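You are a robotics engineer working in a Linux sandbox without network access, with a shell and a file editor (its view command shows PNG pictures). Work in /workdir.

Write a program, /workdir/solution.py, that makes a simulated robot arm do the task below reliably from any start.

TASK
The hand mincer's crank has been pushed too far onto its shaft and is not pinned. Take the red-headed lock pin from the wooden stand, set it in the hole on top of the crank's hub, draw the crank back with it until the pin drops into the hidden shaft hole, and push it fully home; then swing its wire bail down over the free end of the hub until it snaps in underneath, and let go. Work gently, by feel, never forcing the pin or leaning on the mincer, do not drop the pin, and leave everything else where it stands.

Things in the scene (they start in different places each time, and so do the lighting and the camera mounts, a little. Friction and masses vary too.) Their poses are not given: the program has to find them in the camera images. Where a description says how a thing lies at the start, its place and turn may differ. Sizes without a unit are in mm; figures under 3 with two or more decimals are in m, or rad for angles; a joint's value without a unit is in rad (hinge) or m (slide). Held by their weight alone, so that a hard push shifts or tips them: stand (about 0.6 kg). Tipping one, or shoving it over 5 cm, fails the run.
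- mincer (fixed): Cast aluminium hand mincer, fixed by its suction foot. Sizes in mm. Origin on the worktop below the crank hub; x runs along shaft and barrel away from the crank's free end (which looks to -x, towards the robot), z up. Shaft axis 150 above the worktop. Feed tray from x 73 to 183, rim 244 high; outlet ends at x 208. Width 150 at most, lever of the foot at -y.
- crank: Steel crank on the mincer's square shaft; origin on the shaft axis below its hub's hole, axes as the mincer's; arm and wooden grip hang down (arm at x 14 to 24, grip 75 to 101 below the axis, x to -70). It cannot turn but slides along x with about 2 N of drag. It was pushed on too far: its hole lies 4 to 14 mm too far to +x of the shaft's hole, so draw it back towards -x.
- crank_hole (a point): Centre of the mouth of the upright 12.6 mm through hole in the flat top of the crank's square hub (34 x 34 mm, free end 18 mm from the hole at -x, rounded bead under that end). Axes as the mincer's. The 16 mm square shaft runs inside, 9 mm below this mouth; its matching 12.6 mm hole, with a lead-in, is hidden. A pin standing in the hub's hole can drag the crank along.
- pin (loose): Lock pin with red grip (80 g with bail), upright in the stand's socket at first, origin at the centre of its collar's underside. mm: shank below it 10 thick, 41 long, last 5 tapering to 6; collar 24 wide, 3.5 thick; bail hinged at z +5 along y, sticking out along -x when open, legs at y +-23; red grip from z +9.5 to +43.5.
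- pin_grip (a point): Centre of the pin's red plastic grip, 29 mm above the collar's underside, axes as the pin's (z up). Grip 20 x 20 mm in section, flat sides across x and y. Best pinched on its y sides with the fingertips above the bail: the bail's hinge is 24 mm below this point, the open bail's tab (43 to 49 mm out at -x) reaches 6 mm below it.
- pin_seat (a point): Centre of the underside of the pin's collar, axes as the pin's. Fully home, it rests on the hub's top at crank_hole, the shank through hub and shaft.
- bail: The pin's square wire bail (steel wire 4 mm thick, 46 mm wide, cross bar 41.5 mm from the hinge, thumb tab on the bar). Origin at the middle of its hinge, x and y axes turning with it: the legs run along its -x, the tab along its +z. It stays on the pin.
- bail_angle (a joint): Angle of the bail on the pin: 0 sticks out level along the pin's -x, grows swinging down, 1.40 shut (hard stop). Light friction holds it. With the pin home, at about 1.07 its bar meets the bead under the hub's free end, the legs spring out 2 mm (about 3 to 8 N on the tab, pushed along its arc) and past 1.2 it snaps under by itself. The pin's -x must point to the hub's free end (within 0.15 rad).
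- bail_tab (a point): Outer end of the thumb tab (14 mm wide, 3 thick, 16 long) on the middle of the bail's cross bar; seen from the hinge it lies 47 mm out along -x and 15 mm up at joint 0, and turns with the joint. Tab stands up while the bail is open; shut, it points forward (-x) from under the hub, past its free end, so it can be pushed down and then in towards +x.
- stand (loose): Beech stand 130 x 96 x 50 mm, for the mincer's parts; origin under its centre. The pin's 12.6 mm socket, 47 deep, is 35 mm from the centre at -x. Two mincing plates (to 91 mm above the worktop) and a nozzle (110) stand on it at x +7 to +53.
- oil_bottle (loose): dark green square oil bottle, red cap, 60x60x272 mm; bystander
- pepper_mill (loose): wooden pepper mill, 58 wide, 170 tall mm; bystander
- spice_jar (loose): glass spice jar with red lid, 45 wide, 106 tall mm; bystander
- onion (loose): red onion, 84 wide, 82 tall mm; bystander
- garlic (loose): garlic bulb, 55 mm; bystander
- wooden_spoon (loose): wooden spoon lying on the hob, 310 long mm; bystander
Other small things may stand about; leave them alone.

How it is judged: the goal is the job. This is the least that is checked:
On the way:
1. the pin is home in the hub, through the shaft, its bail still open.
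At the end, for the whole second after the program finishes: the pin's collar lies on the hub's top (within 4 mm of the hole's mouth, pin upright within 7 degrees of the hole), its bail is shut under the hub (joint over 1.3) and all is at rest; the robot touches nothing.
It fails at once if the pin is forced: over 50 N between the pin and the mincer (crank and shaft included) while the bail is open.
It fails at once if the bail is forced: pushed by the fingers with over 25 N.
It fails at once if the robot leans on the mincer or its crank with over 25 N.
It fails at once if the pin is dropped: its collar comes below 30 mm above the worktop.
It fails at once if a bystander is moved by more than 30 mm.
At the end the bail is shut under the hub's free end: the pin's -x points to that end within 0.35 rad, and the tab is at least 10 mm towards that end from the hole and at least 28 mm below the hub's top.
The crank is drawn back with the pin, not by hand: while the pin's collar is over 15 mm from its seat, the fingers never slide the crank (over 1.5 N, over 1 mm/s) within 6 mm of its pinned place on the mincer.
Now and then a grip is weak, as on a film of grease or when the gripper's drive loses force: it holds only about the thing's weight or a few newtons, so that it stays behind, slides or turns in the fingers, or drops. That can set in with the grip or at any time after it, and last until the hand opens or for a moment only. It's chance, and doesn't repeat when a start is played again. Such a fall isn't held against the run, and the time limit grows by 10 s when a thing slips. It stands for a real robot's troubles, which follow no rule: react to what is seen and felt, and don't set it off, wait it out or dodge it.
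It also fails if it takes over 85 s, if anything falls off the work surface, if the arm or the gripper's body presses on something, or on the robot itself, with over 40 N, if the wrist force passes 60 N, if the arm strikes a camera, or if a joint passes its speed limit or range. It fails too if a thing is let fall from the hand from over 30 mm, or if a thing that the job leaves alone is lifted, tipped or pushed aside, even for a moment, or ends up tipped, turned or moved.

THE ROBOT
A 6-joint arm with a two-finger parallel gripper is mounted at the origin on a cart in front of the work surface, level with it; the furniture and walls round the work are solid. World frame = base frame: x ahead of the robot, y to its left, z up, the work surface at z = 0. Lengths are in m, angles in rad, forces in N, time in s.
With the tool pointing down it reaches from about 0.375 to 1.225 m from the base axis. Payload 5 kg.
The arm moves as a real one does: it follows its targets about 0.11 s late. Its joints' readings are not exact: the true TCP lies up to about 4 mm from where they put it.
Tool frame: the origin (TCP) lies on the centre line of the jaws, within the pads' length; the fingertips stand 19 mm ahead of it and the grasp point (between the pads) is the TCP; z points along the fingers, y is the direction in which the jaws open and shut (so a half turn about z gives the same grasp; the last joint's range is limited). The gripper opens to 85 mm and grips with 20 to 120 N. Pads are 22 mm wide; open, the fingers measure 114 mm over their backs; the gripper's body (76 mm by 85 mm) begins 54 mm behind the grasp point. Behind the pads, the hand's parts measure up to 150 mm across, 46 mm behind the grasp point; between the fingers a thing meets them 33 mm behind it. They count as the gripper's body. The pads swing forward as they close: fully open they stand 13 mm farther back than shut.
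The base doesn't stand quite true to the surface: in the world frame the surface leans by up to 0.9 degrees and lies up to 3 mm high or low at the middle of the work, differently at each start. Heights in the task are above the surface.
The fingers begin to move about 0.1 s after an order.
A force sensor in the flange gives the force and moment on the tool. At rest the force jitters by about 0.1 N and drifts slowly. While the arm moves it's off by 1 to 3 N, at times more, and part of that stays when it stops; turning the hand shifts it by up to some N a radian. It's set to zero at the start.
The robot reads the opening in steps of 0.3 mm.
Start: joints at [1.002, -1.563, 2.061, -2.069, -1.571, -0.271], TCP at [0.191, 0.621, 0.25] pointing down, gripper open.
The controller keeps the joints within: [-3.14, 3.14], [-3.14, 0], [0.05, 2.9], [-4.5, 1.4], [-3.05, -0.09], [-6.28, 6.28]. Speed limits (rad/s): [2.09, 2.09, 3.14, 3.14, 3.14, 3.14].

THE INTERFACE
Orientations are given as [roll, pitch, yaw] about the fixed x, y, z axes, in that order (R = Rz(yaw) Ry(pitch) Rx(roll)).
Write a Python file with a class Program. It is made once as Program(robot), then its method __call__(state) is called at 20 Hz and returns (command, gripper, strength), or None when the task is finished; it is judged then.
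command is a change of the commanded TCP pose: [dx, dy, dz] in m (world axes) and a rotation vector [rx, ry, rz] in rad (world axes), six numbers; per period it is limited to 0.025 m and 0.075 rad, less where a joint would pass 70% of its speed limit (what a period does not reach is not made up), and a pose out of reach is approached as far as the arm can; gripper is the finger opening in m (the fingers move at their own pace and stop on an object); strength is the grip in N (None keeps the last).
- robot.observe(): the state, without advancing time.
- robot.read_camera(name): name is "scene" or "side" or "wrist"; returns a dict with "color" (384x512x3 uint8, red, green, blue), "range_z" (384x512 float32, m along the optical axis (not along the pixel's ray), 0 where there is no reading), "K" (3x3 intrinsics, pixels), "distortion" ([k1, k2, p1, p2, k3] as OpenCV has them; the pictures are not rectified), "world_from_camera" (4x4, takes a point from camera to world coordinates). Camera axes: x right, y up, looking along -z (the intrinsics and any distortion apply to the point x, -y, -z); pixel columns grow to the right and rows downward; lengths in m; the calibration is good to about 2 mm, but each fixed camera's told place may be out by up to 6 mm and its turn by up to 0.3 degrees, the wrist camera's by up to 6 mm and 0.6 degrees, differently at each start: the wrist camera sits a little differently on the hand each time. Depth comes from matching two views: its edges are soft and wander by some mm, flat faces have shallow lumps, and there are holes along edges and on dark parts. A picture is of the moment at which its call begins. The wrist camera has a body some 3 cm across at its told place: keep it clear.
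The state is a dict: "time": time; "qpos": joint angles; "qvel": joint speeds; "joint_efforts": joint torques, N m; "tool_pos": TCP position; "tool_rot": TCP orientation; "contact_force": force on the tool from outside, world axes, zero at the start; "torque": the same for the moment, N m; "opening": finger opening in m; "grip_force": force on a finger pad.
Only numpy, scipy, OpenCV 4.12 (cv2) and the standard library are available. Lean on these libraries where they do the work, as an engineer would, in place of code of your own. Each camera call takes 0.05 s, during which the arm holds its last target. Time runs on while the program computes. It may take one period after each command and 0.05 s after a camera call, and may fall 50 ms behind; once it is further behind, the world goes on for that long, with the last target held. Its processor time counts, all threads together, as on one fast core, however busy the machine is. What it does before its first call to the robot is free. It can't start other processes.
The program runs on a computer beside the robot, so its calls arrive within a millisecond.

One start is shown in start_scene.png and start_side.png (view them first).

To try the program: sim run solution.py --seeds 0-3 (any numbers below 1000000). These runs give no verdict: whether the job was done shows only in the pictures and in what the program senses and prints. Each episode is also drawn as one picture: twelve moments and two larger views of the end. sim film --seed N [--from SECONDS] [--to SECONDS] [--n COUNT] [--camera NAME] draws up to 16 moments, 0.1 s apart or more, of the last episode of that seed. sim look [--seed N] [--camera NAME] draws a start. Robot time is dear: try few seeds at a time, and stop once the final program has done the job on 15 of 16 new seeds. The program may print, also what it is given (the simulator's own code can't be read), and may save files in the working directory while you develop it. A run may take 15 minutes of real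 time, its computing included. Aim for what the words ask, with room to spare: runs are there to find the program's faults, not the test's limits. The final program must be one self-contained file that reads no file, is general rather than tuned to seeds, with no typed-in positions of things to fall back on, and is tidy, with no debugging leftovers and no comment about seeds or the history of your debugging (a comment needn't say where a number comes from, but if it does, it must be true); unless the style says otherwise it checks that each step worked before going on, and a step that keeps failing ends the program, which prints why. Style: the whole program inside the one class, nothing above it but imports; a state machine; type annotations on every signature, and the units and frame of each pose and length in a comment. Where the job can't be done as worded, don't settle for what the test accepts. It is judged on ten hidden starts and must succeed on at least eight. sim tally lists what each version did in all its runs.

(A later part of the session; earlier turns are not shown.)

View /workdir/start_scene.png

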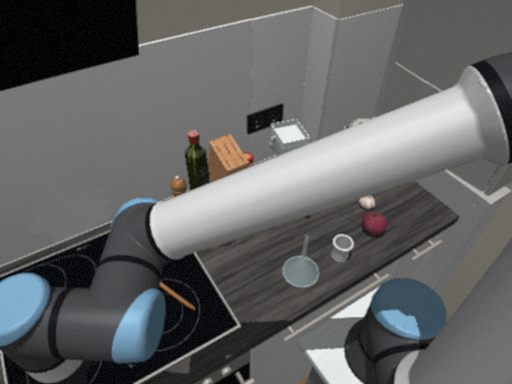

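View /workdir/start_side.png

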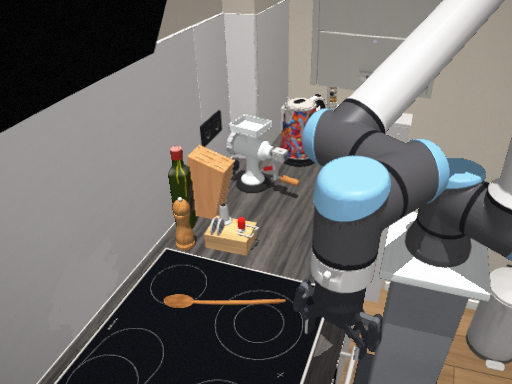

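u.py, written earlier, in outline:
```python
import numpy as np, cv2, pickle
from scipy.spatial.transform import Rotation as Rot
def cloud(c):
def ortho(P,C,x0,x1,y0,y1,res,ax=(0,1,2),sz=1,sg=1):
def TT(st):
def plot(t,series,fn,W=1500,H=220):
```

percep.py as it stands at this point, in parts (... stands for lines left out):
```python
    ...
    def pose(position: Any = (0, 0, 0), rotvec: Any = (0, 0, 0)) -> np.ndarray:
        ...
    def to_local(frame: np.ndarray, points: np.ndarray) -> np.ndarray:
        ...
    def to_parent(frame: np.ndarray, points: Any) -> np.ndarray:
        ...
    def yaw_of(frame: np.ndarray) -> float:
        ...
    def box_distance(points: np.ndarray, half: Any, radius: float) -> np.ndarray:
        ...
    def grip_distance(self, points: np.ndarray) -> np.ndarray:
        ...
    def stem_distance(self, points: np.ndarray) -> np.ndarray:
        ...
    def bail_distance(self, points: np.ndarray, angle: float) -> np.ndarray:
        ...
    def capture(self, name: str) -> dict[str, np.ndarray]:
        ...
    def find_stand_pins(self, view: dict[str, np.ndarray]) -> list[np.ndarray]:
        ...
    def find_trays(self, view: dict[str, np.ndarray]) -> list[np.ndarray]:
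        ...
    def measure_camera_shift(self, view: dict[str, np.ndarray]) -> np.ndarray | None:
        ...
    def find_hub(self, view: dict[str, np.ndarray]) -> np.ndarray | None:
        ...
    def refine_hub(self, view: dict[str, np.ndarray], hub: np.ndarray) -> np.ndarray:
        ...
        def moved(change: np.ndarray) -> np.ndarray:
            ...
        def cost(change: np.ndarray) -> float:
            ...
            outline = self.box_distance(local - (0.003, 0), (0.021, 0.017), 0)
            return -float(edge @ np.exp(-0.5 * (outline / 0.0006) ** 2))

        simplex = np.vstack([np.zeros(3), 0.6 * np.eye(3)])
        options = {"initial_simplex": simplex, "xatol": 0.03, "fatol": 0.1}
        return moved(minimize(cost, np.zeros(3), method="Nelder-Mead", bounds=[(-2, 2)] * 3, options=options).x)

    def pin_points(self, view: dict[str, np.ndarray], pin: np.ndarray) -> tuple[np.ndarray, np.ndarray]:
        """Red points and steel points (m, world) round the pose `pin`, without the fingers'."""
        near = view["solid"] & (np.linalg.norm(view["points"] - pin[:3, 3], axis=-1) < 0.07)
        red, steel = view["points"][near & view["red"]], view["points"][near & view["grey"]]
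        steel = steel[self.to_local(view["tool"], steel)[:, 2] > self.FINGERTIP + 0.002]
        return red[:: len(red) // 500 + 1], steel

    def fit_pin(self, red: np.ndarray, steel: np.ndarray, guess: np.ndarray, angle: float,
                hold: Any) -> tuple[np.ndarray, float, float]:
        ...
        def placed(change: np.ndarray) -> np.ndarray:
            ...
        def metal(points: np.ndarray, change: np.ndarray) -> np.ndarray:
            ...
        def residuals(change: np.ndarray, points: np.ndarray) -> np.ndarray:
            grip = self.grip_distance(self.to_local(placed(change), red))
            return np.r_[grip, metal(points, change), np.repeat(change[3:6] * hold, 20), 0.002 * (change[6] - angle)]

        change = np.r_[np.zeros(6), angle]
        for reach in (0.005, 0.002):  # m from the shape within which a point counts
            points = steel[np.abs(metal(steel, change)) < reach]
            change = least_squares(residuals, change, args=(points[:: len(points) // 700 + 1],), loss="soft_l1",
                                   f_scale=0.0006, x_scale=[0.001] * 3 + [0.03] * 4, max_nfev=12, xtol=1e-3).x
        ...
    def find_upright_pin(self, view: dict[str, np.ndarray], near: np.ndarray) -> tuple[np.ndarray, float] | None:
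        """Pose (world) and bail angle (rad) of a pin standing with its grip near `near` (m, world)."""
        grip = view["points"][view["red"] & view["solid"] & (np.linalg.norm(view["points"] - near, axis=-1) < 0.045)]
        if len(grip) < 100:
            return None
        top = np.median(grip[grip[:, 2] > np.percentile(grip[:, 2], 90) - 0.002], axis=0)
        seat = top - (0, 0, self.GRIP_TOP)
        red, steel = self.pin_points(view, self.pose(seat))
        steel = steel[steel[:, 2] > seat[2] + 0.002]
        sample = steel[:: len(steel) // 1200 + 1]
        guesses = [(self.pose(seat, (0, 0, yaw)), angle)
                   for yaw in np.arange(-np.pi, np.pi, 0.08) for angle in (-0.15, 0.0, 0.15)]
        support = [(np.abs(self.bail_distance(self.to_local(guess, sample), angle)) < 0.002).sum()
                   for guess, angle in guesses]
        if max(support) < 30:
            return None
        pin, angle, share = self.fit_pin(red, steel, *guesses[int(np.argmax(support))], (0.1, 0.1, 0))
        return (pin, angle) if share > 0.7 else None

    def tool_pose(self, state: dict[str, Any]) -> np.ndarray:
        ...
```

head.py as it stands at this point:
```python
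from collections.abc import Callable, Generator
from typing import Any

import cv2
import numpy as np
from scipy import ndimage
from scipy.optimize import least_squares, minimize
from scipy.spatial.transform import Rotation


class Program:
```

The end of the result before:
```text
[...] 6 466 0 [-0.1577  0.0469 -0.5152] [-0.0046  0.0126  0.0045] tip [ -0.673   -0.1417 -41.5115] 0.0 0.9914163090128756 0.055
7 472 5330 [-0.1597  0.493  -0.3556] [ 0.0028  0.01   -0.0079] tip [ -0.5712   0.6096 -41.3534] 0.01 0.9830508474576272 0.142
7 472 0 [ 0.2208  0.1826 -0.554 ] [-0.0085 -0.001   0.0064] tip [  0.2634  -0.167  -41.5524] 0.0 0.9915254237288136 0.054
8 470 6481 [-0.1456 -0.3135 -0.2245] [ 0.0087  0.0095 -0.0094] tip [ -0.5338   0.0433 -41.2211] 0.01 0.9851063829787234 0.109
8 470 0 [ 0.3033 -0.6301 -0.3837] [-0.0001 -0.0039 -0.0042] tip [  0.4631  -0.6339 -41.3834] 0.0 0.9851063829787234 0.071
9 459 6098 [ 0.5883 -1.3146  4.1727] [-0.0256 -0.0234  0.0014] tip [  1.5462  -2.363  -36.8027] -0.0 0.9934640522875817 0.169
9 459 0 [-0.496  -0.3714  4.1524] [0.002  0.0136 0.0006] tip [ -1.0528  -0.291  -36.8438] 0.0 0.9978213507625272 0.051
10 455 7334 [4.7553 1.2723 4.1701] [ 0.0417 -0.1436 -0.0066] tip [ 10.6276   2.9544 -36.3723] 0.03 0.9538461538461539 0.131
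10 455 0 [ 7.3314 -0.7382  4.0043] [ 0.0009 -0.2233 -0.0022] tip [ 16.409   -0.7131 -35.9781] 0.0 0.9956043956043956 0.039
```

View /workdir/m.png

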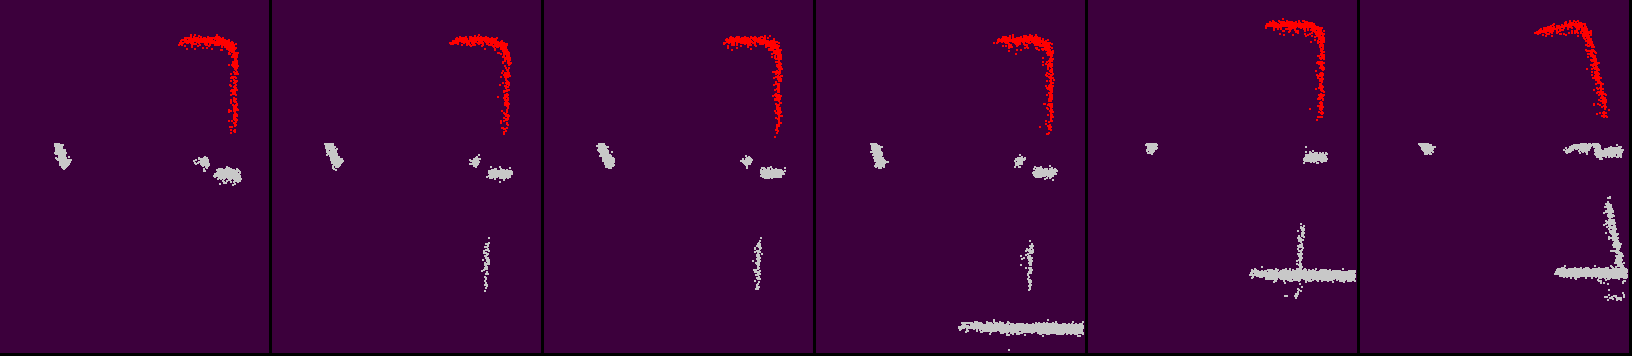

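```bash
cd /workdir; python3 - <<'E'
s=open('percep.py').read()
s=s.replace('''    def pin_points(self, view: dict[str, np.ndarray], pin: np.ndarray) -> tuple[np.ndarray, np.ndarray]:
        """Red points and steel points (m, world) round the pose `pin`, without the fingers'."""
''','''    def pin_points(self, view: dict[str, np.ndarray], pin: np.ndarray, floor: float) -> tuple[np.ndarray, np.ndarray]:
        """Red and steel points (m, world) round pose `pin`, above height `floor` (m), not the fingers'."""
''').replace('''        steel = steel[self.to_local(view["tool"], steel)[:, 2] > self.FINGERTIP + 0.002]
''','''        steel = steel[(self.to_local(view["tool"], steel)[:, 2] > self.FINGERTIP + 0.002) & (steel[:, 2] > floor)]
''').replace('''self.pin_points(view, self.pose(seat))
        steel = steel[steel[:, 2] > seat[2] + 0.002]
''','''self.pin_points(view, self.pose(seat), seat[2] + 0.002)
''')
open('percep.py','w').write(s)
E
cat > body.py <<'E'
    """Pins the mincer's crank to its shaft and shuts the pin's bail.

    A state machine: each `state_*` method is a generator that yields the commanded TCP pose
    once per period and returns the name of the next state.

    Units are m, rad, N and s. Poses are 4x4 matrices. Frames:
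      world: the robot's base, z up.      tool: at the TCP, z along the fingers, jaws along y.
      hub: at the mouth of the hub's hole, x towards the mincer, z up.
      pin: at the centre of the collar's underside, z up the grip, the open bail at -x.
    """

    Motion = Generator[np.ndarray, None, Any]

    PERIOD = 0.05  # s
    MAX_ENTRIES = 6  # a state entered more often than this keeps failing

    STAND_TOP = 0.050  # m above the worktop
    HUB_TOP = 0.167  # m above the worktop
    TRAY_TOP = 0.244  # m above the worktop
    TRAY_X = 0.128  # m, hub frame, middle of the feed tray
    SHAFT_DEPTH = 0.009  # m from the hub's top down to the shaft
    PLAY = 0.0013  # m, radial play of the shank in the holes
    MAX_DRAW = 0.020  # m along the hub's -x: the crank's largest offset, the play and a margin

    SHANK = 0.041  # m, pin frame, length below the collar
    HINGE_Z = 0.005  # m, pin frame
    GRIP_TOP = 0.0435  # m, pin frame
    GRASP_Z = 0.033  # m, pin frame, TCP height that keeps the fingertips above the bail

    FINGERTIP = 0.019  # m, tool z
    PAD_HEEL = -0.0185  # m, tool z, rear end of the shut pads
    PAD_HALF = 0.011  # m, tool x, half a pad's width
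    OPEN = 0.042  # m, finger opening round the grip
    GRIP_FORCE = 80.0  # N
    TRAVEL_Z = 0.32  # m, world, TCP height that clears the things on the worktop
    BAIL_TILT = 0.31  # rad, lean of the hand that keeps its body off the pin's grip

    def __init__(self, robot: Any) -> None:
        self.robot = robot
        self.state: dict[str, Any] = {}
        self.activity = self.state_survey()
        self.entries: dict[str, int] = {}
        self.problem = ""  # what last went wrong
        self.target = np.eye(4)  # commanded TCP pose, world
        self.opening = 0.0  # m, commanded
        self.force_zero = np.zeros(3)  # N, world
        self.rays: dict[str, np.ndarray] = {}  # per camera and pixel, camera frame, at 1 m depth
        self.camera_shift = np.zeros(3)  # m, tool frame, error of the wrist camera's told place
        self.tray_guesses: list[np.ndarray] = []  # m, world
        self.pin_guesses: list[np.ndarray] = []  # m, world, of the grip
        self.hub = np.eye(4)  # pose, world
        self.pin = np.eye(4)  # pose, world, where the pin was last seen or left
        self.bail = 0.0  # rad
        self.held = np.eye(4)  # the pin's pose, tool frame
        self.hub_start = np.eye(4)  # pose, world, before the crank is drawn

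    def __call__(self, state: dict[str, Any]) -> tuple[np.ndarray, float, float] | None:
        if not self.state:
            self.target = self.tool_pose(state)
        self.state = state
        while True:
            try:
                goal = next(self.activity)
                break
            except StopIteration as finished:
                if not self.enter(finished.value):
                    return None
        turn = Rotation.from_matrix(goal[:3, :3] @ self.target[:3, :3].T).as_rotvec()
        command = np.r_[goal[:3, 3] - self.target[:3, 3], turn]
        self.target = goal
        return command, self.opening, self.GRIP_FORCE

    def enter(self, name: str) -> bool:
        """Switch to the named state; False if the program ends instead."""
        self.entries[name] = self.entries.get(name, 0) + 1
        if name == "done":
            print("Done: the pin is home and its bail is shut.")
            return False
        if name == "failed" or self.entries[name] > self.MAX_ENTRIES:
            print(f"Giving up: {self.problem}.")
            return False
        self.activity = getattr(self, f"state_{name}")()
        return True

    def trouble(self, problem: str, name: str) -> str:
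        """Report a failed check and pass on the name of the state that deals with it."""
        self.problem = problem
        print(f"{self.state['time']:.1f} s: {problem}; next: {name}")
        return name

    # -------------------------------------------------------------------- states

    def state_survey(self) -> Motion:
        """Find the pin and the mincer roughly with the fixed cameras."""
        for attempt in range(2):
            for name in ("side", "scene"):
                view = self.capture(name)
                self.pin_guesses += self.find_stand_pins(view)[:2]
                self.tray_guesses += self.find_trays(view)[:2]
                if self.pin_guesses and self.tray_guesses:
                    return "locate_hub"
            if attempt == 0:  # the arm may be in the way: swing it on a little
                yield from self.move(self.pose((0, 0, 0.05), (0, 0, 0.3)) @ self.target)
        return self.trouble("the fixed cameras do not show both the pin and the mincer", "failed")

    def state_locate_hub(self) -> Motion:
        """Check the wrist camera against the shut pads, then measure the hub from above."""
        if not self.tray_guesses:
            return self.trouble("the crank's hub was not found", "failed")
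        tray = self.tray_guesses.pop(0)
        yield from self.move(self.downward((tray[0] - self.TRAY_X, tray[1], self.TRAVEL_Z), 0.0), speed=0.4)
        shift = self.measure_camera_shift(self.capture("wrist"))
        if shift is None:
            self.tray_guesses.insert(0, tray)
            return self.trouble("the wrist camera does not show the pads", "locate_hub")
        self.camera_shift += shift
        hub = self.find_hub(self.capture("wrist"))
        if hub is not None:
            # Seen from where the pin will hover, camera errors are the same for hole and pin.
            yield from self.move(self.grasp_pose(hub @ self.pose((0, 0, self.SHANK + 0.010))))
            hub = self.find_hub(self.capture("wrist"))
        if hub is None:
            yield from self.rise(self.TRAVEL_Z)
            return self.trouble("no hub where the mincer seemed to be", "locate_hub")
        self.hub, self.hub_start = hub, hub.copy()
        return "locate_pin"

    def state_locate_pin(self) -> Motion:
        """Find the pin in its stand from above."""
        if not self.pin_guesses:
            return self.trouble("the pin was not found in its stand", "failed")
        guess = self.pin_guesses.pop(0)
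        self.opening = self.OPEN
        yield from self.move(self.downward((guess[0], guess[1], self.HUB_TOP + 0.08), 0.0))
        found = self.find_upright_pin(self.capture("wrist"), guess)
        if found is None:
            return self.trouble("no pin where one seemed to be", "locate_pin")
        self.pin, self.bail = found
        return "grasp"

    def state_grasp(self) -> Motion:
        """Take a close look at the standing pin and pinch its grip."""
        self.opening = self.OPEN
        yield from self.move(self.grasp_pose(self.pin @ self.pose((0, 0, 0.04))), speed=0.2)
        found = self.find_upright_pin(self.capture("wrist"), self.to_parent(self.pin, (0, 0, 0.03)))
        if found is None:
            return self.trouble("the pin is not where it stood", "search")
        self.pin, self.bail = found
        self.pin = self.pose(self.pin[:3, 3], (0, 0, self.yaw_of(self.pin)))
        if not (yield from self.move(self.grasp_pose(self.pin), speed=0.08, stop=self.bumped)):
            return self.trouble("the fingers met something on the way to the grip", "grasp")
        if not (yield from self.pinch()) or not self.measure_held(self.pose((0, 0, self.GRASP_Z), (np.pi, 0, 0))):
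            return self.trouble("the fingers did not close on the grip", "grasp")
        return "push_home" if self.pin[2, 3] > self.HUB_TOP - 0.02 else "lift"

    def state_lift(self) -> Motion:
        """Raise the pin, and check that it comes along while the socket can still catch it."""
        start = self.target
        yield from self.move(self.pose((0, 0, 0.022)) @ start, speed=0.06, settle=2)
        if self.grip_weak() or self.slipped():
            yield from self.release()
            return self.trouble("the pin slipped while it was lifted", "grasp")
        return "carry"

    def state_carry(self) -> Motion:
        """Bring the pin over the hub's hole, its bail towards the free end."""
        hover = self.hub @ self.pose((0, 0, self.SHANK + 0.010)) @ np.linalg.inv(self.held)
        above = self.target.copy()
        above[2, 3] = hover[2, 3] + 0.012
        beyond = hover.copy()
        beyond[2, 3] += 0.012
        yield from self.move(hover, speed=0.22, via=(above, beyond), stop=self.hand_empty)
        if self.hand_empty() or not self.measure_held(self.held):
            return self.trouble("the pin fell on the way", "search")
        return "insert"

    def state_insert(self) -> Motion:
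        """Lower the pin's tip through the hub's hole until it stands on the shaft."""
        yield from self.move(self.hub @ self.pose((0, 0, self.SHANK + 0.002)) @ np.linalg.inv(self.held), speed=0.04)
        self.tare()
        for tick in range(120):
            force, depth = self.hub_force(), self.tip_depth()
            if depth > self.SHAFT_DEPTH - 0.002 and (force[2] > 1.5 or depth > self.SHAFT_DEPTH + 0.001):
                return "regrip" if self.grip_weak() or self.slipped() else "draw"
            if force[2] > 5 or (tick % 8 == 7 and self.slipped()):
                break
            yield self.slide((*self.give_way(force), -0.007 if depth < self.SHAFT_DEPTH - 0.002 else -0.003))
        yield from self.rise(self.target[2, 3] + 0.008 + max(self.tip_depth(), 0.0))
        if not self.measure_held(self.held):
            return self.trouble("the pin fell at the hub", "search")
        hub = self.find_hub(self.capture("wrist"))
        self.hub = self.hub if hub is None else hub
        return self.trouble("the pin did not enter the hub's hole", "insert")

    def state_draw(self) -> Motion:
        """Draw the crank back with the pin pressed lightly on the shaft, until the pin drops in."""
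        for tick in range(400):
            force = self.hub_force()
            if self.tip_depth() > self.SHAFT_DEPTH + 0.008:
                return "push_home"
            if self.grip_weak() or (tick % 5 == 4 and self.slipped()):
                return self.trouble("the pin slipped while it drew the crank", "regrip")
            drawn = -self.to_local(self.hub_start, self.tip())[0]
            if drawn > self.MAX_DRAW or np.linalg.norm(force) > 25:
                break
            # The draw slows as the tip loses its support, so the pin cannot skim over the hole.
            pull = 0.005 * np.clip((force[2] - 1.0) / 2.0, 0, 1) * np.clip((9 - force[0]) / 3, -0.5, 1)
            yield self.slide((-pull, self.give_way(force)[1], self.press(force[2], 4.0, 0.006)))
            self.follow_hub()
        return self.trouble("the pin did not find the shaft's hole", "push_crank_on")

    def state_push_crank_on(self) -> Motion:
        """Slide the crank back to where it began, for another draw."""
        yield from self.move(self.pose((0, 0, 0.002)) @ self.target, speed=0.01)
        back = self.hub_start[:3, 0] * -self.to_local(self.hub_start, self.tip())[0]
        yield from self.move(self.pose(back) @ self.target, speed=0.008, stop=self.bumped)
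        self.follow_hub()
        return "regrip"

    def state_regrip(self) -> Motion:
        """Renew the grip on the pin that stands in the hub, and set it upright again."""
        yield from self.wait(2)
        if not self.measure_held(self.held):
            return self.trouble("the pin fell at the hub", "search")
        self.follow_hub()
        seat = np.array([0, 0, self.SHANK - self.SHAFT_DEPTH + 0.0005])  # m, hub frame
        seat[2] = min(seat[2], self.SHANK - self.tip_depth() + 0.0005)
        upright = self.hub @ self.pose(seat)
        # A slack pin swivels in the pads, so moving the hand over the hole rights it.
        over = self.grasp_pose(upright)
        over[2, 3] = self.target[2, 3] + 0.0005
        yield from self.move(over, speed=0.02, settle=2, stop=self.bumped)
        self.opening = 0.025
        yield from self.move(self.grasp_pose(upright), speed=0.05, settle=0, shortest=0.15)
        if not (yield from self.pinch()) or not self.measure_held(self.pose((0, 0, self.GRASP_Z), (np.pi, 0, 0))):
            return self.trouble("the pin was lost at the hub", "search")
        self.follow_hub()
        place = self.to_local(self.hub, self.tip()) + (0, 0, self.SHANK + 0.001)
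        yield from self.move(self.hub @ self.pose(place) @ np.linalg.inv(self.held), speed=0.03, turn_rate=0.3)
        self.tare()
        return "draw"

    def state_push_home(self) -> Motion:
        """Lower the pin through shaft and hub, giving way sideways, until the collar bears."""
        pressed = 0
        for tick in range(200):
            force, gap = self.hub_force(), self.SHANK - self.tip_depth()
            if self.grip_weak() or (tick % 8 == 7 and self.slipped()):
                self.trouble("the pin slipped while it was pushed home", "let_go")
                break
            pressed = pressed + 1 if force[2] > 5 else 0
            if pressed > (3 if gap < 0.002 else 30):
                break
            sideways = self.give_way(force) - (0.003 if tick < 8 else 0.0, 0.0)  # first off the hole's wall
            yield self.slide((*sideways, self.press(force[2], 7.0, 0.018 if gap > 0.005 else 0.005)))
            self.follow_hub()
        return "let_go"

    def state_let_go(self) -> Motion:
        """Release the pin and check that it is home, its bail towards the hub's free end."""
        self.pin = self.target @ self.held
        yield from self.release()
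        yield from self.move(self.grasp_pose(self.hub @ self.pose((-0.01, 0, 0.045))), speed=0.12)
        found = self.find_upright_pin(self.capture("wrist"), self.to_parent(self.hub, (0, 0, 0.04)))
        if found is None:
            return self.trouble("the pin is not standing in the hub", "search")
        self.pin, self.bail = found
        offset = np.linalg.inv(self.hub) @ self.pin
        if offset[2, 3] > 0.002 or abs(self.yaw_of(offset)) > 0.1:
            return self.trouble("the pin is not home and square", "grasp")
        return "shut_bail"

    def state_shut_bail(self) -> Motion:
        """Lead the tab round its arc with the shut fingertips until the bail snaps under."""
        self.opening = 0.0
        pin = self.pose(self.pin[:3, 3], (0, 0, self.yaw_of(self.pin)))
        angle = min(self.bail, 0.9) - 0.15
        above = self.tab_pose(pin, angle, 0.0)
        above[2, 3] = self.target[2, 3] - 0.005
        yield from self.move(above, speed=0.12, settle=0)
        yield from self.move(self.tab_pose(pin, angle, 0.0), speed=0.08)
        self.tare()
        relief, peak = 0.0, 0.0  # m out from the hinge; N
        while angle < 1.33:
            force = self.hub_force()
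            push = float(np.linalg.norm(force))
            peak = max(peak, push)
            if push > 18 or (angle > 1.22 and peak > 3 and push < 1.5):
                break
            outward = np.array([-np.cos(angle - 0.31), 0, -np.sin(angle - 0.31)])
            relief = float(np.clip(relief + 0.0004 * self.PERIOD * (force @ outward), -0.002, 0.002))
            angle += self.PERIOD * (0.45 if angle < 0.92 and push < 4 else 0.13)
            yield self.tab_pose(pin, angle, relief)
        yield from self.move(self.pose(-0.085 * self.target[:3, 2]) @ self.target, speed=0.12, settle=0)
        return "check_bail"

    def state_check_bail(self) -> Motion:
        """From clear above, see that the pin is still home and the bail has gone under the hub."""
        yield from self.move(self.hub @ self.pose((-0.05, 0, 0.075), (0, -self.BAIL_TILT, 0))
                             @ self.pose(rotvec=(np.pi, 0, 0)), speed=0.12)
        view = self.capture("wrist")
        red, steel = self.pin_points(view, self.pin, self.hub[2, 3] - 0.05)
        if len(red) < 100:
            return self.trouble("the pin has left the hub", "search")
        self.pin, _, _ = self.fit_pin(red, steel[:0], self.pin, 0.0, (0.1, 0.1, 0.1))
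        local = self.to_local(self.pin, steel)
        outside = local[(local[:, 0] < -0.027) & (np.abs(local[:, 1]) < 0.028)]
        angles = np.arange(-0.3, 1.25, 0.05)
        support = [(np.abs(self.bail_distance(outside, angle)) < 0.002).sum() for angle in angles]
        if max(support) > 25:
            self.bail = float(angles[np.argmax(support)])
            return self.trouble("the bail has not snapped under", "shut_bail")
        if self.pin[2, 3] - self.hub[2, 3] > 0.003:
            return self.trouble("the bail is down but the pin is not home", "failed")
        return "done"

    def state_search(self) -> Motion:
        yield from self.wait(20)
        self.capture("wrist"), self.capture("side"), self.capture("scene")
        return "failed"

    # -------------------------------------------------------------------- motion

    def wait(self, periods: int) -> Motion:
        """Hold the commanded pose."""
        for _ in range(periods):
            yield self.target

    def move(self, goal: np.ndarray, speed: float = 0.3, turn_rate: float = 0.7, settle: int = 5,
             shortest: float = 0.3, via: tuple[np.ndarray, ...] = (), stop: Callable[[], bool] | None = None) -> Motion:
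        """Move the TCP smoothly to pose `goal` (world); False if `stop` ended the move early.

        `speed` (m/s) and `turn_rate` (rad/s) are means, `shortest` (s) is the least duration and
        `settle` the periods to rest afterwards. The positions of the poses `via` (world) are the
        control points of a Bezier curve.
        """
        start = self.target
        corners = np.array([frame[:3, 3] for frame in (start, *via, goal)])
        curve = BPoly(corners[:, None, :], [0, 1])
        length = np.linalg.norm(np.diff(curve(np.linspace(0, 1, 20)), axis=0), axis=1).sum()
        turn = Rotation.from_matrix(goal[:3, :3] @ start[:3, :3].T).as_rotvec()
        duration = max(length / speed, np.linalg.norm(turn) / turn_rate, np.sqrt(length / 0.25), shortest)
        self.bump_zero = self.state["contact_force"].copy()
        for phase in np.linspace(0, 1, int(np.ceil(duration / self.PERIOD)) + 1)[1:]:
            if stop is not None and stop():
                return False
            share = phase * phase * (3 - 2 * phase)
            step = self.pose(curve(share), turn * share)
            step[:3, :3] = step[:3, :3] @ start[:3, :3]
            yield step
        yield from self.wait(settle)
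        return True

    def rise(self, height: float) -> Motion:
        """Move the TCP straight up to `height` (m, world)."""
        yield from self.move(self.pose((0, 0, max(height - self.target[2, 3], 0.0))) @ self.target, speed=0.12)

    def slide(self, velocity: Any) -> np.ndarray:
        """The commanded pose (world) after one period at `velocity` (m/s, hub frame)."""
        return self.pose(self.hub[:3, :3] @ np.asarray(velocity) * self.PERIOD) @ self.target

    def pinch(self) -> Motion:
        """Shut the fingers; True if they stop on something as thick as the pin's grip."""
        self.opening = 0.0
        for tick in range(20):
            yield self.target
            if tick > 3 and self.state["grip_force"] > 5:
                break
        yield from self.wait(3)
        return 0.016 < self.state["opening"] < 0.024

    def release(self) -> Motion:
        """Open the fingers clear of the grip."""
        self.opening = self.OPEN
        yield from self.wait(7)

    def downward(self, position: Any, yaw: float) -> np.ndarray:
        """Tool pose (world) pointing down at `position` (m, world), its x at heading `yaw` (rad)."""
        return self.pose(position, (0, 0, yaw)) @ self.pose(rotvec=(np.pi, 0, 0))

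    def grasp_pose(self, pin: np.ndarray) -> np.ndarray:
        """Tool pose (world) that pinches the y sides of the grip of a pin at pose `pin` (world)."""
        return pin @ self.pose((0, 0, self.GRASP_Z), (np.pi, 0, 0))

    def tab_pose(self, pin: np.ndarray, angle: float, relief: float) -> np.ndarray:
        """Tool pose (world) with the fingertips on the tab's end at bail `angle` (rad).

        `pin` is the pin's pose (world); `relief` (m) widens the arc.
        """
        tab = self.to_parent(self.pose((0, 0, self.HINGE_Z), (0, -angle, 0)),
                             np.array([-0.047, 0, 0.015]) * (1 + relief / 0.0493))  # m, pin frame
        contact = self.pose((-0.005, 0, -self.FINGERTIP - 0.001))  # m, tool frame: near the tips' inner edge
        return pin @ self.pose(tab, (0, -self.BAIL_TILT, 0)) @ self.pose(rotvec=(np.pi, 0, 0)) @ contact

    # ---------------------------------------------------------------------- feel

    def tare(self) -> None:
        """Take the present force reading as no contact."""
        self.force_zero = self.state["contact_force"].copy()

    def hub_force(self) -> np.ndarray:
        """Contact force on the tool (N, hub frame)."""
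        return (self.state["contact_force"] - self.force_zero) @ self.hub[:3, :3]

    def bumped(self) -> bool:
        """Has the force changed by more than motion explains since the present move began?"""
        return bool(np.linalg.norm(self.state["contact_force"] - self.bump_zero) > 10)

    @staticmethod
    def give_way(force: np.ndarray) -> np.ndarray:
        """Velocity (m/s, hub x and y) that yields to a sideways `force` (N, hub frame)."""
        return np.clip(0.0008 * (force[:2] - np.clip(force[:2], -1.0, 1.0)), -0.004, 0.004)

    @staticmethod
    def press(force: float, wanted: float, fastest: float) -> float:
        """Velocity (m/s, up) that brings the upward `force` to `wanted` (N), `fastest` (m/s) when free."""
        lack = (wanted - force) / wanted
        return -float(np.clip(0.0004 * (wanted - force) + fastest * max(lack, 0.0) ** 3, -0.005, fastest))

    def hand_empty(self) -> bool:
        """Have the fingers closed further than the grip lets them?"""
        return bool(self.state["opening"] < 0.014)

    def grip_weak(self) -> bool:
        """Do the pads press with much less than the force ordered?"""
        return bool(self.state["grip_force"] < 0.5 * self.GRIP_FORCE)

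    def tip(self) -> np.ndarray:
        """The held pin's tip (m, world)."""
        return self.to_parent(self.tool_pose(self.state) @ self.held, (0, 0, -self.SHANK))

    def tip_depth(self) -> float:
        """How far (m) the held pin's tip is below the hub's top."""
        return float(self.hub[2, 3] - self.tip()[2])

    def follow_hub(self) -> None:
        """Move the hub's pose along its x as far as the pin in its hole has dragged it."""
        along = self.to_local(self.hub, self.tip())[0]
        self.hub = self.hub @ self.pose((along - np.clip(along, -self.PLAY, self.PLAY), 0, 0))

    def see_held(self, guess: np.ndarray, with_steel: bool) -> np.ndarray | None:
        """The pin's pose (tool frame) as seen near the pose `guess` (tool frame), or None."""
        view = self.capture("wrist")
        pin = view["tool"] @ guess
        floor = (self.hub[2, 3] if pin[2, 3] > self.HUB_TOP - 0.02 else self.pin[2, 3]) + 0.0025
        red, steel = self.pin_points(view, pin, floor)
        if len(red) < 100:
            return None
        pin, _, share = self.fit_pin(red[::2], steel[:0], pin, self.bail, (0.1, 0.0, 0.1))
        if with_steel:
            pin, self.bail, share = self.fit_pin(red, steel, pin, self.bail, (0.03, 0.0, 0.03))
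        return np.linalg.inv(view["tool"]) @ pin if share > 0.7 else None

    def measure_held(self, guess: np.ndarray) -> bool:
        """Measure the pin's pose in the hand, from the pose `guess` (tool frame); False if it is not there."""
        held = self.see_held(guess, True)
        if held is not None:
            self.held = held
        return held is not None

    def slipped(self) -> bool:
        """Has the pin slid or turned in the fingers since it was last measured?"""
        held = self.see_held(self.held, False)
        if held is None:
            return True
        change = np.linalg.inv(self.held) @ held
        slide = self.to_parent(change, (0, 0, self.GRASP_Z)) - (0, 0, self.GRASP_Z)
        return bool(np.hypot(slide[0], slide[2]) > 0.0015 or abs(change[0, 2]) > 0.05)

E
sed -i 's/^from scipy.optimize/from scipy.interpolate import BPoly\nfrom scipy.optimize/' head.py
cat > dev.py <<'E'

import pickle, os, traceback
Base=Program
class Program(Base):
    def __init__(s,robot):
        s.log=[];s.pics=[];s.name='survey';s.real=robot
        class Rb:
            def observe(_):return robot.observe()
            def read_camera(_,n):
                st=robot.observe();c=robot.read_camera(n)
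                s.pics.append((st,{n:c},s.camera_shift.copy(),s.name,s.hub.copy(),s.pin.copy(),s.held.copy()));return c
        Base.__init__(s,Rb());s.weak=False
    def enter(s,name):
        o=np.linalg.inv(s.hub_start)
        print('  [%.1f] %s -> %s'%(s.state['time'],s.name,name), end=' ')
        if s.name=='locate_hub': print('hub',s.hub[:3,3].round(4),round(s.yaw_of(s.hub),3),'cam',(s.camera_shift*1e3).round(1),end='')
        if s.name=='grasp': print('pin',s.pin[:3,3].round(4),round(s.yaw_of(s.pin),3),round(s.bail,2),end='')
        if s.name in('grasp','carry','regrip'): print(' held',(s.held[:3,3]*1e3).round(1),round(s.held[0,2],3),round(s.state['grip_force']),end='')
        if s.name in('insert','draw','push_home','regrip'): print(' tip',(s.to_local(s.hub_start,s.tip())*1e3).round(1),end='')
        if s.name in('let_go','check_bail'): q=np.linalg.inv(s.hub)@s.pin;print('pin in hub',(q[:3,3]*1e3).round(1),round(s.yaw_of(q),3),round(s.bail,2),end='')
        if s.name in('insert','draw','push_home','regrip','shut_bail'): print(' Fmax %.1f'%s.fmax,end='')
        print();s.fmax=0
        name=s.hook(name);s.name=name
        return Base.enter(s,name)
    def hook(s,name): return name
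    def __call__(s,st):
        s.fmax=max(getattr(s,'fmax',0),np.linalg.norm(st['contact_force']-s.force_zero))
        if st['opening']<.024 and st['opening']>.016 and s.name in('lift','carry','insert','draw','push_home'):
            w=st['grip_force']<60
            if w!=s.weak: print('  [%.1f] grip force %.1f in %s'%(st['time'],st['grip_force'],s.name))
            s.weak=w
        try: r=Base.__call__(s,st)
        except Exception: traceback.print_exc();r=None
        s.log.append((st,s.target.copy(),s.name,s.force_zero.copy(),s.hub.copy()))
        if r is None:
            fn='/workdir/d/r_%d.pkl'%round(abs(s.hub_start[0,3])*1e4+abs(s.hub_start[1,3])*1e7);print('  saved',fn,'q3max %.2f'%max(l[0]['qpos'][2] for l in s.log))
            pickle.dump((s.log,s.pics),open(fn,'wb'))
        return r
E
cat > exp1.py <<'E'
Dev=Program
class Program(Dev):
    def hook(s,name):
        if name=='draw' and not hasattr(s,'x1'): s.x1=1;return 'regrip'
        if name=='draw' and not hasattr(s,'x2'): s.x2=1;return 'exp'
        return name
    def state_exp(s):
        yield from s.move(s.pose((0,0,-.001))@s.target)
        s.opening=.035
        for i in range(8):
            yield from s.wait(2)
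            h=s.see_held(s.held,False)
            if h is not None: s.held=h;print('   free',round(s.state['time'],2),s.state['opening'],(h[:3,3]*1e3).round(1),Rotation.from_matrix((s.target@h)[:3,:3]).as_rotvec().round(2))
        yield from s.pinch()
        return 'regrip'
E
cat > mk.sh <<'E'
cat head.py body.py percep.py > solution.py; cat solution.py dev.py "$@" > run.py
E
sh mk.sh exp1.py; time sim run run.py --seeds 2
```

```text
seed 2: ran (23.59 s, 1.29 s of it while the program computed)
  peaks (forces smoothed over 0.04 s; joint_speed as a share of its limit): {'wrist_N': 1.59, 'joint_speed': 0.63}
  printed:
      [0.0] survey -> locate_hub 
      [3.7] locate_hub -> locate_pin hub [ 0.5017 -0.184   0.163 ] -0.211 cam [ 4.2 -0.1 -0.8]
      [5.1] locate_pin -> grasp 
    8.3 s: the fingers did not close on the grip; next: grasp
      [8.3] grasp -> grasp pin [0.4943 0.0632 0.0485] 0.255 0.06 held [0. 0. 0.] 0.0 0
    11.1 s: the fingers did not close on the grip; next: grasp
      [11.1] grasp -> grasp pin [0.4941 0.0632 0.0485] 0.256 0.06 held [0. 0. 0.] 0.0 0
    13.8 s: the fingers did not close on the grip; next: grasp
      [13.8] grasp -> grasp pin [0.4941 0.0632 0.0485] 0.256 0.06 held [0. 0. 0.] 0.0 0
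    16.6 s: the fingers did not close on the grip; next: grasp
      [16.6] grasp -> grasp pin [0.4943 0.0631 0.0484] 0.279 -0.03 held [0. 0. 0.] 0.0 0
    19.5 s: the fingers did not close on the grip; next: grasp
      [19.5] grasp -> grasp pin [0.4943 0.0631 0.0484] 0.246 0.06 held [0. 0. 0.] 0.0 0
    22.3 s: the fingers did not close on the grip; next: grasp
      [22.3] grasp -> grasp pin [0.4942 0.0632 0.0484] 0.254 0.06 held [0. 0. 0.] 0.0 0
    Giving up: the fingers did not close on the grip.
      saved /workdir/d/r_1844894.pkl q3max 2.50
seed 2 drawn, picture: /workdir/pics/film_4_2.png
1 run

real	1m4.981s
user	0m0.036s
sys	0m0.027s
```

```bash
cd /workdir; python3 -c "
from u import *
log,pics=pickle.load(open('d/r_1844894.pkl','rb'))
for l in log:
  if 6.8<l[0]['time']<8.7: print(round(l[0]['time'],2),l[0]['opening'],l[0]['grip_force'],l[0]['tool_pos'],l[1][:3,3])
print([(round(p[0]['time'],2),p[3]) for p in pics])
"
```

View /workdir/pics/film_4_2.png

```text
6.83 0.041888 0.0 [0.475  0.1139 0.09  ] [0.4943 0.0632 0.0824]
6.88 0.041888 0.0 [0.4751 0.114  0.0854] [0.4943 0.0632 0.0815]
6.93 0.041888 0.0 [0.4751 0.1141 0.0818] [0.4943 0.0632 0.0815]
6.98 0.041888 0.0 [0.4751 0.1142 0.0793] [0.4943 0.0632 0.0815]
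7.03 0.041888 0.0 [0.4751 0.1142 0.078 ] [0.4943 0.0632 0.0815]
7.08 0.041888 0.0 [0.4752 0.1142 0.0774] [0.4943 0.0632 0.0815]
7.13 0.041888 0.0 [0.4752 0.1143 0.0772] [0.4943 0.0632 0.0815]
7.18 0.041888 0.0 [0.4752 0.1143 0.0772] [0.4943 0.0632 0.0815]
7.23 0.041888 0.0 [0.4753 0.1143 0.0772] [0.4943 0.0632 0.0815]
7.28 0.041888 0.0 [0.4753 0.1143 0.0772] [0.4943 0.0632 0.0815]
7.33 0.036176 0.0 [0.4753 0.1143 0.0772] [0.4943 0.0632 0.0815]
7.38 0.028832 0.0 [0.4753 0.1143 0.0772] [0.4943 0.0632 0.0815]
7.43 0.021216 0.0 [0.4753 0.1143 0.0772] [0.4943 0.0632 0.0815]
7.48 0.0136 0.0 [0.4753 0.1143 0.0772] [0.4943 0.0632 0.0815]
7.53 0.006256 0.0 [0.4753 0.1143 0.0772] [0.4943 0.0632 0.0815]
7.58 0.000544 0.0 [0.4753 0.1143 0.0772] [0.4943 0.0632 0.0815]
7.63 0.0 0.0 [0.4753 0.1143 0.0772] [0.4943 0.0632 0.0815]
7.68 0.0 0.0 [0.4753 0.1143 0.0772] [0.4943 0.0632 0.0815]
7.73 0.0 0.0 [0.4753 0.1143 0.0772] [0.4943 0.0632 0.0815]
7.78 0.0 0.0 [0.4753 0.1143 0.0772] [0.4943 0.0632 0.0815]
7.83 0.0 0.0 [0.4753 0.1143 0.0772] [0.4943 0.0632 0.0815]
7.88 0.0 0.0 [0.4753 0.1143 0.0772] [0.4943 0.0632 0.0815]
7.93 0.0 0.0 [0.4753 0.1143 0.0772] [0.4943 0.0632 0.0815]
7.98 0.0 0.0 [0.4753 0.1143 0.0772] [0.4943 0.0632 0.0815]
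8.03 0.0 0.0 [0.4753 0.1143 0.0772] [0.4943 0.0632 0.0815]
8.08 0.0 0.0 [0.4753 0.1143 0.0772] [0.4943 0.0632 0.0815]
8.13 0.0 0.0 [0.4753 0.1142 0.0772] [0.4943 0.0632 0.0815]
8.18 0.0 0.0 [0.4753 0.1143 0.0772] [0.4943 0.0632 0.0815]
8.23 0.0 0.0 [0.4753 0.1143 0.0772] [0.4943 0.0632 0.0815]
8.28 0.0 0.0 [0.4753 0.1143 0.0772] [0.4943 0.0632 0.0815]
8.33 0.0 0.0 [0.4753 0.1143 0.0772] [0.4943 0.0632 0.0832]
8.38 0.0 0.0 [0.4753 0.1143 0.0772] [0.4943 0.0632 0.0877]
8.43 0.0 0.0 [0.4752 0.1143 0.0779] [0.4943 0.0632 0.0941]
8.48 0.005984 0.0 [0.4751 0.1143 0.0802] [0.4943 0.0632 0.1015]
8.53 0.013328 0.0 [0.475  0.1143 0.0843] [0.4943 0.0632 0.1088]
8.58 0.020672 0.0 [0.4751 0.1143 0.0901] [0.4943 0.0632 0.1152]
8.63 0.028288 0.0 [0.4752 0.1143 0.0967] [0.4943 0.0632 0.1197]
8.68 0.035632 0.0 [0.4754 0.1142 0.1035] [0.4943 0.0632 0.1215]
[(0.0, 'survey'), (2.73, 'locate_hub'), (2.83, 'locate_hub'), (3.73, 'locate_hub'), (5.08, 'locate_pin'), (6.24, 'grasp'), (8.98, 'grasp'), (11.72, 'grasp'), (14.47, 'grasp'), (17.27, 'grasp'), (20.18, 'grasp')]
```

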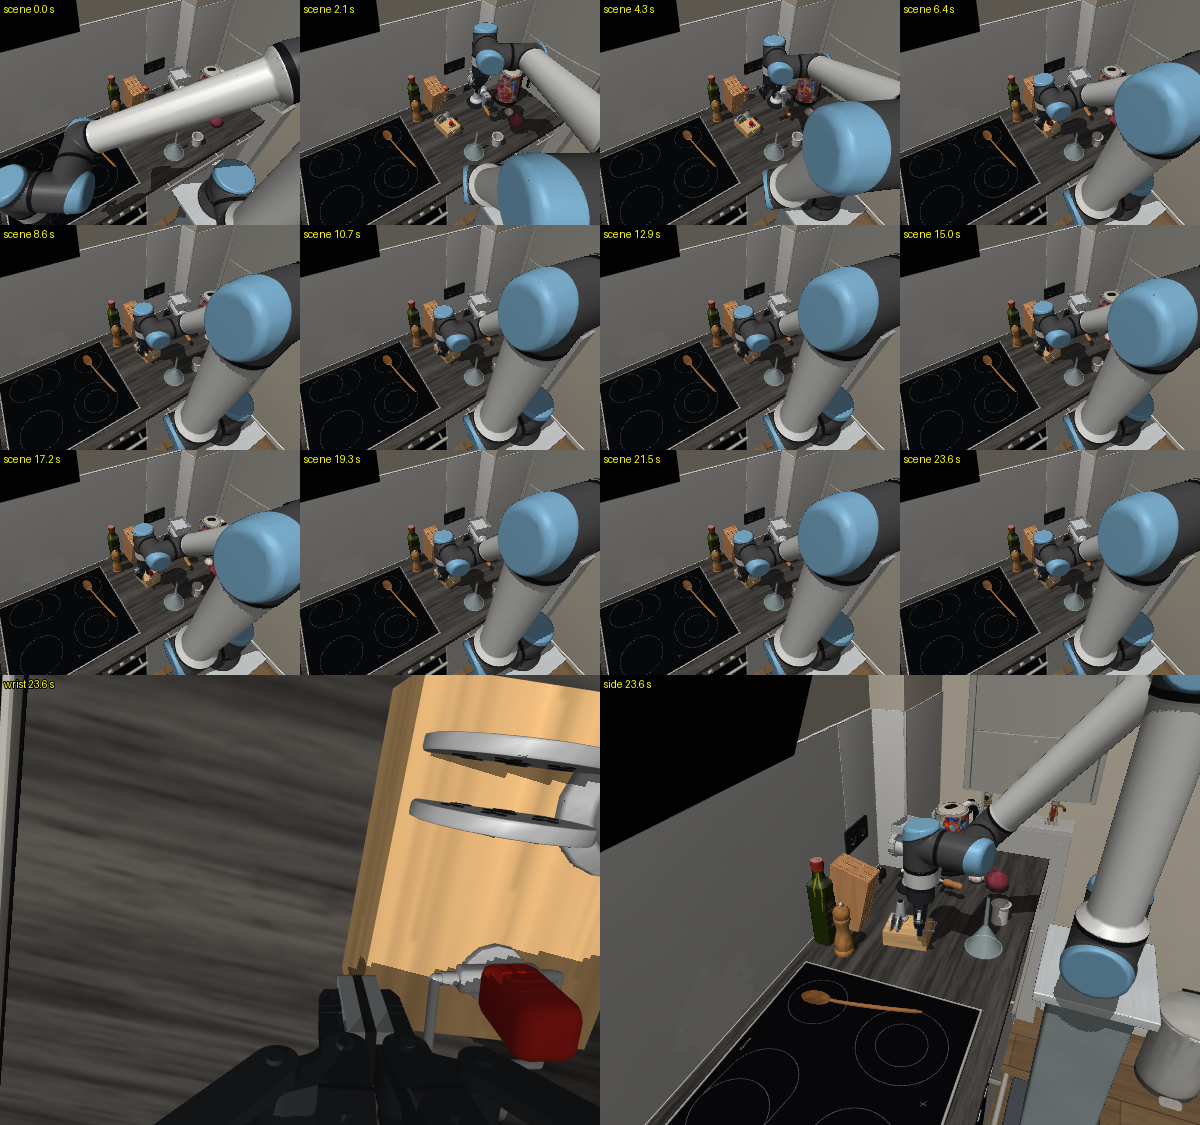

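```bash
cd /workdir; python3 - <<'E'
s=open('body.py').read()
s=s.replace(", 0.0), speed=0.4)",", 0.0))")
s=s.replace('''        yield from self.wait(settle)
        return True
''','''        yield from self.wait(settle)
        actual = self.tool_pose(self.state)
        if settle >= 5 and np.abs(actual - goal)[:3].max() > 0.004:
            # The controller has cut some steps short, and does not make them up by itself.
            self.target = actual
            if self.enter_count("catch_up") > self.MAX_ENTRIES:
                return False
            return (yield from self.move(goal, speed / 2, turn_rate / 2, stop=stop))
        return True
''').replace('''        self.entries[name] = self.entries.get(name, 0) + 1
        if name == "done":''','''        if name == "done":''').replace('''self.entries[name] > self.MAX_ENTRIES:
            print''','''self.enter_count(name) > self.MAX_ENTRIES:
            print''').replace('''    def trouble(''','''    def enter_count(self, name: str) -> int:
        """Count one more try of the named step."""
        self.entries[name] = self.entries.get(name, 0) + 1
        return self.entries[name]

    def trouble(''').replace('''        self.rays: dict''','''        self.bump_zero = np.zeros(3)  # N, world, reading at the start of the present move
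        self.rays: dict''')
open('body.py','w').write(s)
E
cat > h.py <<'E'
from u import *
import time
exec(open('solution.py').read())
class R:
    def observe(s):return s.st
    def read_camera(s,n):return s.c[n]
def load(fn):
    global p
    p=Program(R());log,pics=pickle.load(open(fn,'rb'));return p,log,pics
def V(pic):
    p.robot.st,p.robot.c,p.camera_shift=pic[:3]
    if len(pic)>3:p.hub,p.pin,p.held=pic[4:7]
    return p.capture(list(pic[1])[0])
E
sh mk.sh exp1.py; cat > t3.py <<'E'
exec(open('h.py').read())
p,log,pics=load('d/r_1844894.pkl')
for pic in pics[4:]:
    v=V(pic);t=time.time();r=p.find_upright_pin(v,np.array([.494,.063,.08]));print(r[0][:3,3]*1e3,Rot.from_matrix(r[0][:3,:3]).as_rotvec(),round(r[1],3),round(time.time()-t,3))
E
OMP_NUM_THREADS=1 python3 t3.py; sed -i 's/max_nfev=12, xtol=1e-3/max_nfev=15, ftol=1e-3, xtol=None, gtol=None/' percep.py; sh mk.sh exp1.py; OMP_NUM_THREADS=1 python3 t3.py
```

```text
[493.2377  62.3888  48.7734] [ 0.0023 -0.0004  0.2535] -0.014 0.4
[494.2903  63.2008  48.4502] [ 0.0048 -0.0014  0.2552] 0.06 0.288
[494.1296  63.1702  48.4583] [ 0.0053 -0.0022  0.2562] 0.06 0.346
[494.1438  63.2197  48.4785] [ 0.0042 -0.0019  0.2558] 0.06 0.411
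[494.3133  63.1184  48.3825] [ 0.0029 -0.0033  0.2791] -0.028 0.482
[494.2537  63.1218  48.4145] [ 0.0046 -0.0012  0.2458] 0.057 0.399
[494.242   63.1674  48.3884] [ 0.0036 -0.0023  0.2544] 0.056 0.262
[493.3485  62.3794  48.757 ] [ 0.0022 -0.0008  0.2506] -0.022 0.204
[494.2918  63.1998  48.4502] [ 0.0049 -0.0014  0.2554] 0.06 0.269
[494.1249  63.1658  48.4592] [ 0.0052 -0.0022  0.2542] 0.06 0.223
[494.18    63.2437  48.4848] [ 0.0045 -0.0022  0.2599] 0.055 0.215
[494.313   63.1119  48.3812] [ 0.0027 -0.0033  0.2796] -0.026 0.18
[494.2572  63.1203  48.4147] [ 0.0045 -0.0013  0.2464] 0.057 0.229
[494.2373  63.1665  48.3905] [ 0.0036 -0.0023  0.2541] 0.056 0.209
```

```bash
cd /workdir; time sim run run.py --seeds 2
```

```text
seed 2: ran (17.6 s, 0.2 s of it while the program computed)
  peaks (forces smoothed over 0.04 s; joint_speed as a share of its limit): {'wrist_N': 6.22, 'joint_speed': 0.56}
  printed:
      [0.0] survey -> locate_hub 
      [4.3] locate_hub -> locate_pin hub [ 0.5023 -0.1837  0.1634] -0.209 cam [ 4.2 -0.1 -1.1]
      [5.7] locate_pin -> grasp 
      [8.2] grasp -> lift pin [0.4952 0.0632 0.0486] 0.251 0.04 held [ 0.2 -0.4 33.4] -0.024 78
      [8.7] lift -> carry 
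      [10.5] carry -> insert  held [-0.1  0.3 33.3] -0.008 78
      [13.2] insert -> draw  tip [-0.   0.  -9.2] Fmax 4.0
    15.2 s: the pin was lost at the hub; next: search
      [15.2] regrip -> search  held [-0.1  0.2 33.3] -0.014 0 tip [ 0.4 -0.5 -9.2] Fmax 4.5
      [16.1] search -> failed 
    Giving up: the pin was lost at the hub.
      saved /workdir/d/r_1841684.pkl q3max 2.48
seed 2 drawn, picture: /workdir/pics/film_5_2.png
1 run

real	1m18.348s
user	0m0.048s
sys	0m0.012s
```

```bash
cd /workdir; python3 -c "
from u import *
log,pics=pickle.load(open('d/r_1841684.pkl','rb'))
for l in log:
  if 13.3<l[0]['time']<14.8: print(round(l[0]['time'],2),l[0]['opening'],round(l[0]['grip_force'],1),l[0]['tool_pos'],l[0]['contact_force']-l[3])
"; sim film --seed 2 --from 13.7 --to 15.2 --n 16 --camera wrist
```

```text
13.35 0.018768 78.3 [ 0.5028 -0.1838  0.2284] [-1.2055  0.4733  3.4922]
13.4 0.018768 78.4 [ 0.5028 -0.1838  0.2284] [-0.9656  0.3708  4.4301]
13.5 0.018768 78.4 [ 0.5028 -0.1838  0.2284] [-0.912   0.5125  3.9958]
13.55 0.018768 78.3 [ 0.5028 -0.1838  0.2284] [-0.8586  0.3944  3.165 ]
13.6 0.018768 78.3 [ 0.5028 -0.1838  0.2284] [-0.6272  0.0546  2.6201]
13.65 0.018768 78.3 [ 0.5027 -0.1838  0.2285] [0.1777 0.2199 1.5416]
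13.7 0.018768 78.3 [ 0.5026 -0.1837  0.2285] [-0.0272 -0.341  -0.0022]
13.75 0.018768 78.3 [ 0.5024 -0.1837  0.2285] [-0.069   0.1778  0.08  ]
13.8 0.018768 78.3 [ 0.5024 -0.1836  0.2286] [-0.0463 -0.1115 -0.1211]
13.85 0.018768 78.3 [ 0.5023 -0.1836  0.2286] [-0.0816 -0.3854  0.0644]
13.9 0.018768 78.3 [ 0.5023 -0.1836  0.2286] [ 0.5311  0.0803 -0.2191]
13.95 0.018768 78.3 [ 0.5023 -0.1836  0.2286] [ 0.1037 -0.0051 -0.2824]
14.0 0.024208 0.0 [ 0.5023 -0.1836  0.2286] [ 0.2143 -0.3571  0.5771]
14.05 0.025024 0.0 [ 0.5023 -0.1837  0.2286] [0.6339 0.0752 0.9705]
14.1 0.025024 0.0 [ 0.5023 -0.1837  0.2286] [ 0.4383 -0.127   0.8112]
14.15 0.01904 0.0 [ 0.5023 -0.1837  0.2286] [0.1737 0.0522 0.479 ]
14.2 0.011696 0.0 [ 0.5023 -0.1837  0.2286] [ 0.1456 -0.1498  0.4399]
14.25 0.00408 0.0 [ 0.5023 -0.1837  0.2285] [0.4832 0.0534 0.6091]
14.3 0.000272 0.0 [ 0.5023 -0.1837  0.2286] [0.5304 0.045  0.8543]
14.35 0.0 0.0 [ 0.5023 -0.1837  0.2285] [ 0.0283 -0.0271  0.8054]
14.4 0.0 0.0 [ 0.5023 -0.1837  0.2285] [ 0.2797 -0.098   0.4974]
14.45 0.0 0.0 [ 0.5023 -0.1837  0.2286] [0.445 0.099 0.532]
14.5 0.0 0.0 [ 0.5023 -0.1837  0.2286] [ 0.0465 -0.3313  0.6208]
14.55 0.0 0.0 [ 0.5023 -0.1837  0.2285] [0.1321 0.0563 0.3863]
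14.6 0.0 0.0 [ 0.5023 -0.1837  0.2285] [ 0.4173 -0.0389  0.457 ]
14.65 0.0 0.0 [ 0.5023 -0.1837  0.2286] [ 0.4098 -0.3495  0.695 ]
14.7 0.0 0.0 [ 0.5023 -0.1837  0.2285] [0.2457 0.041  0.7028]
14.75 0.0 0.0 [ 0.5023 -0.1837  0.2285] [ 0.5959 -0.3245  0.6683]
picture: /workdir/pics/part_0_2.png
```

View /workdir/pics/part_0_2.png

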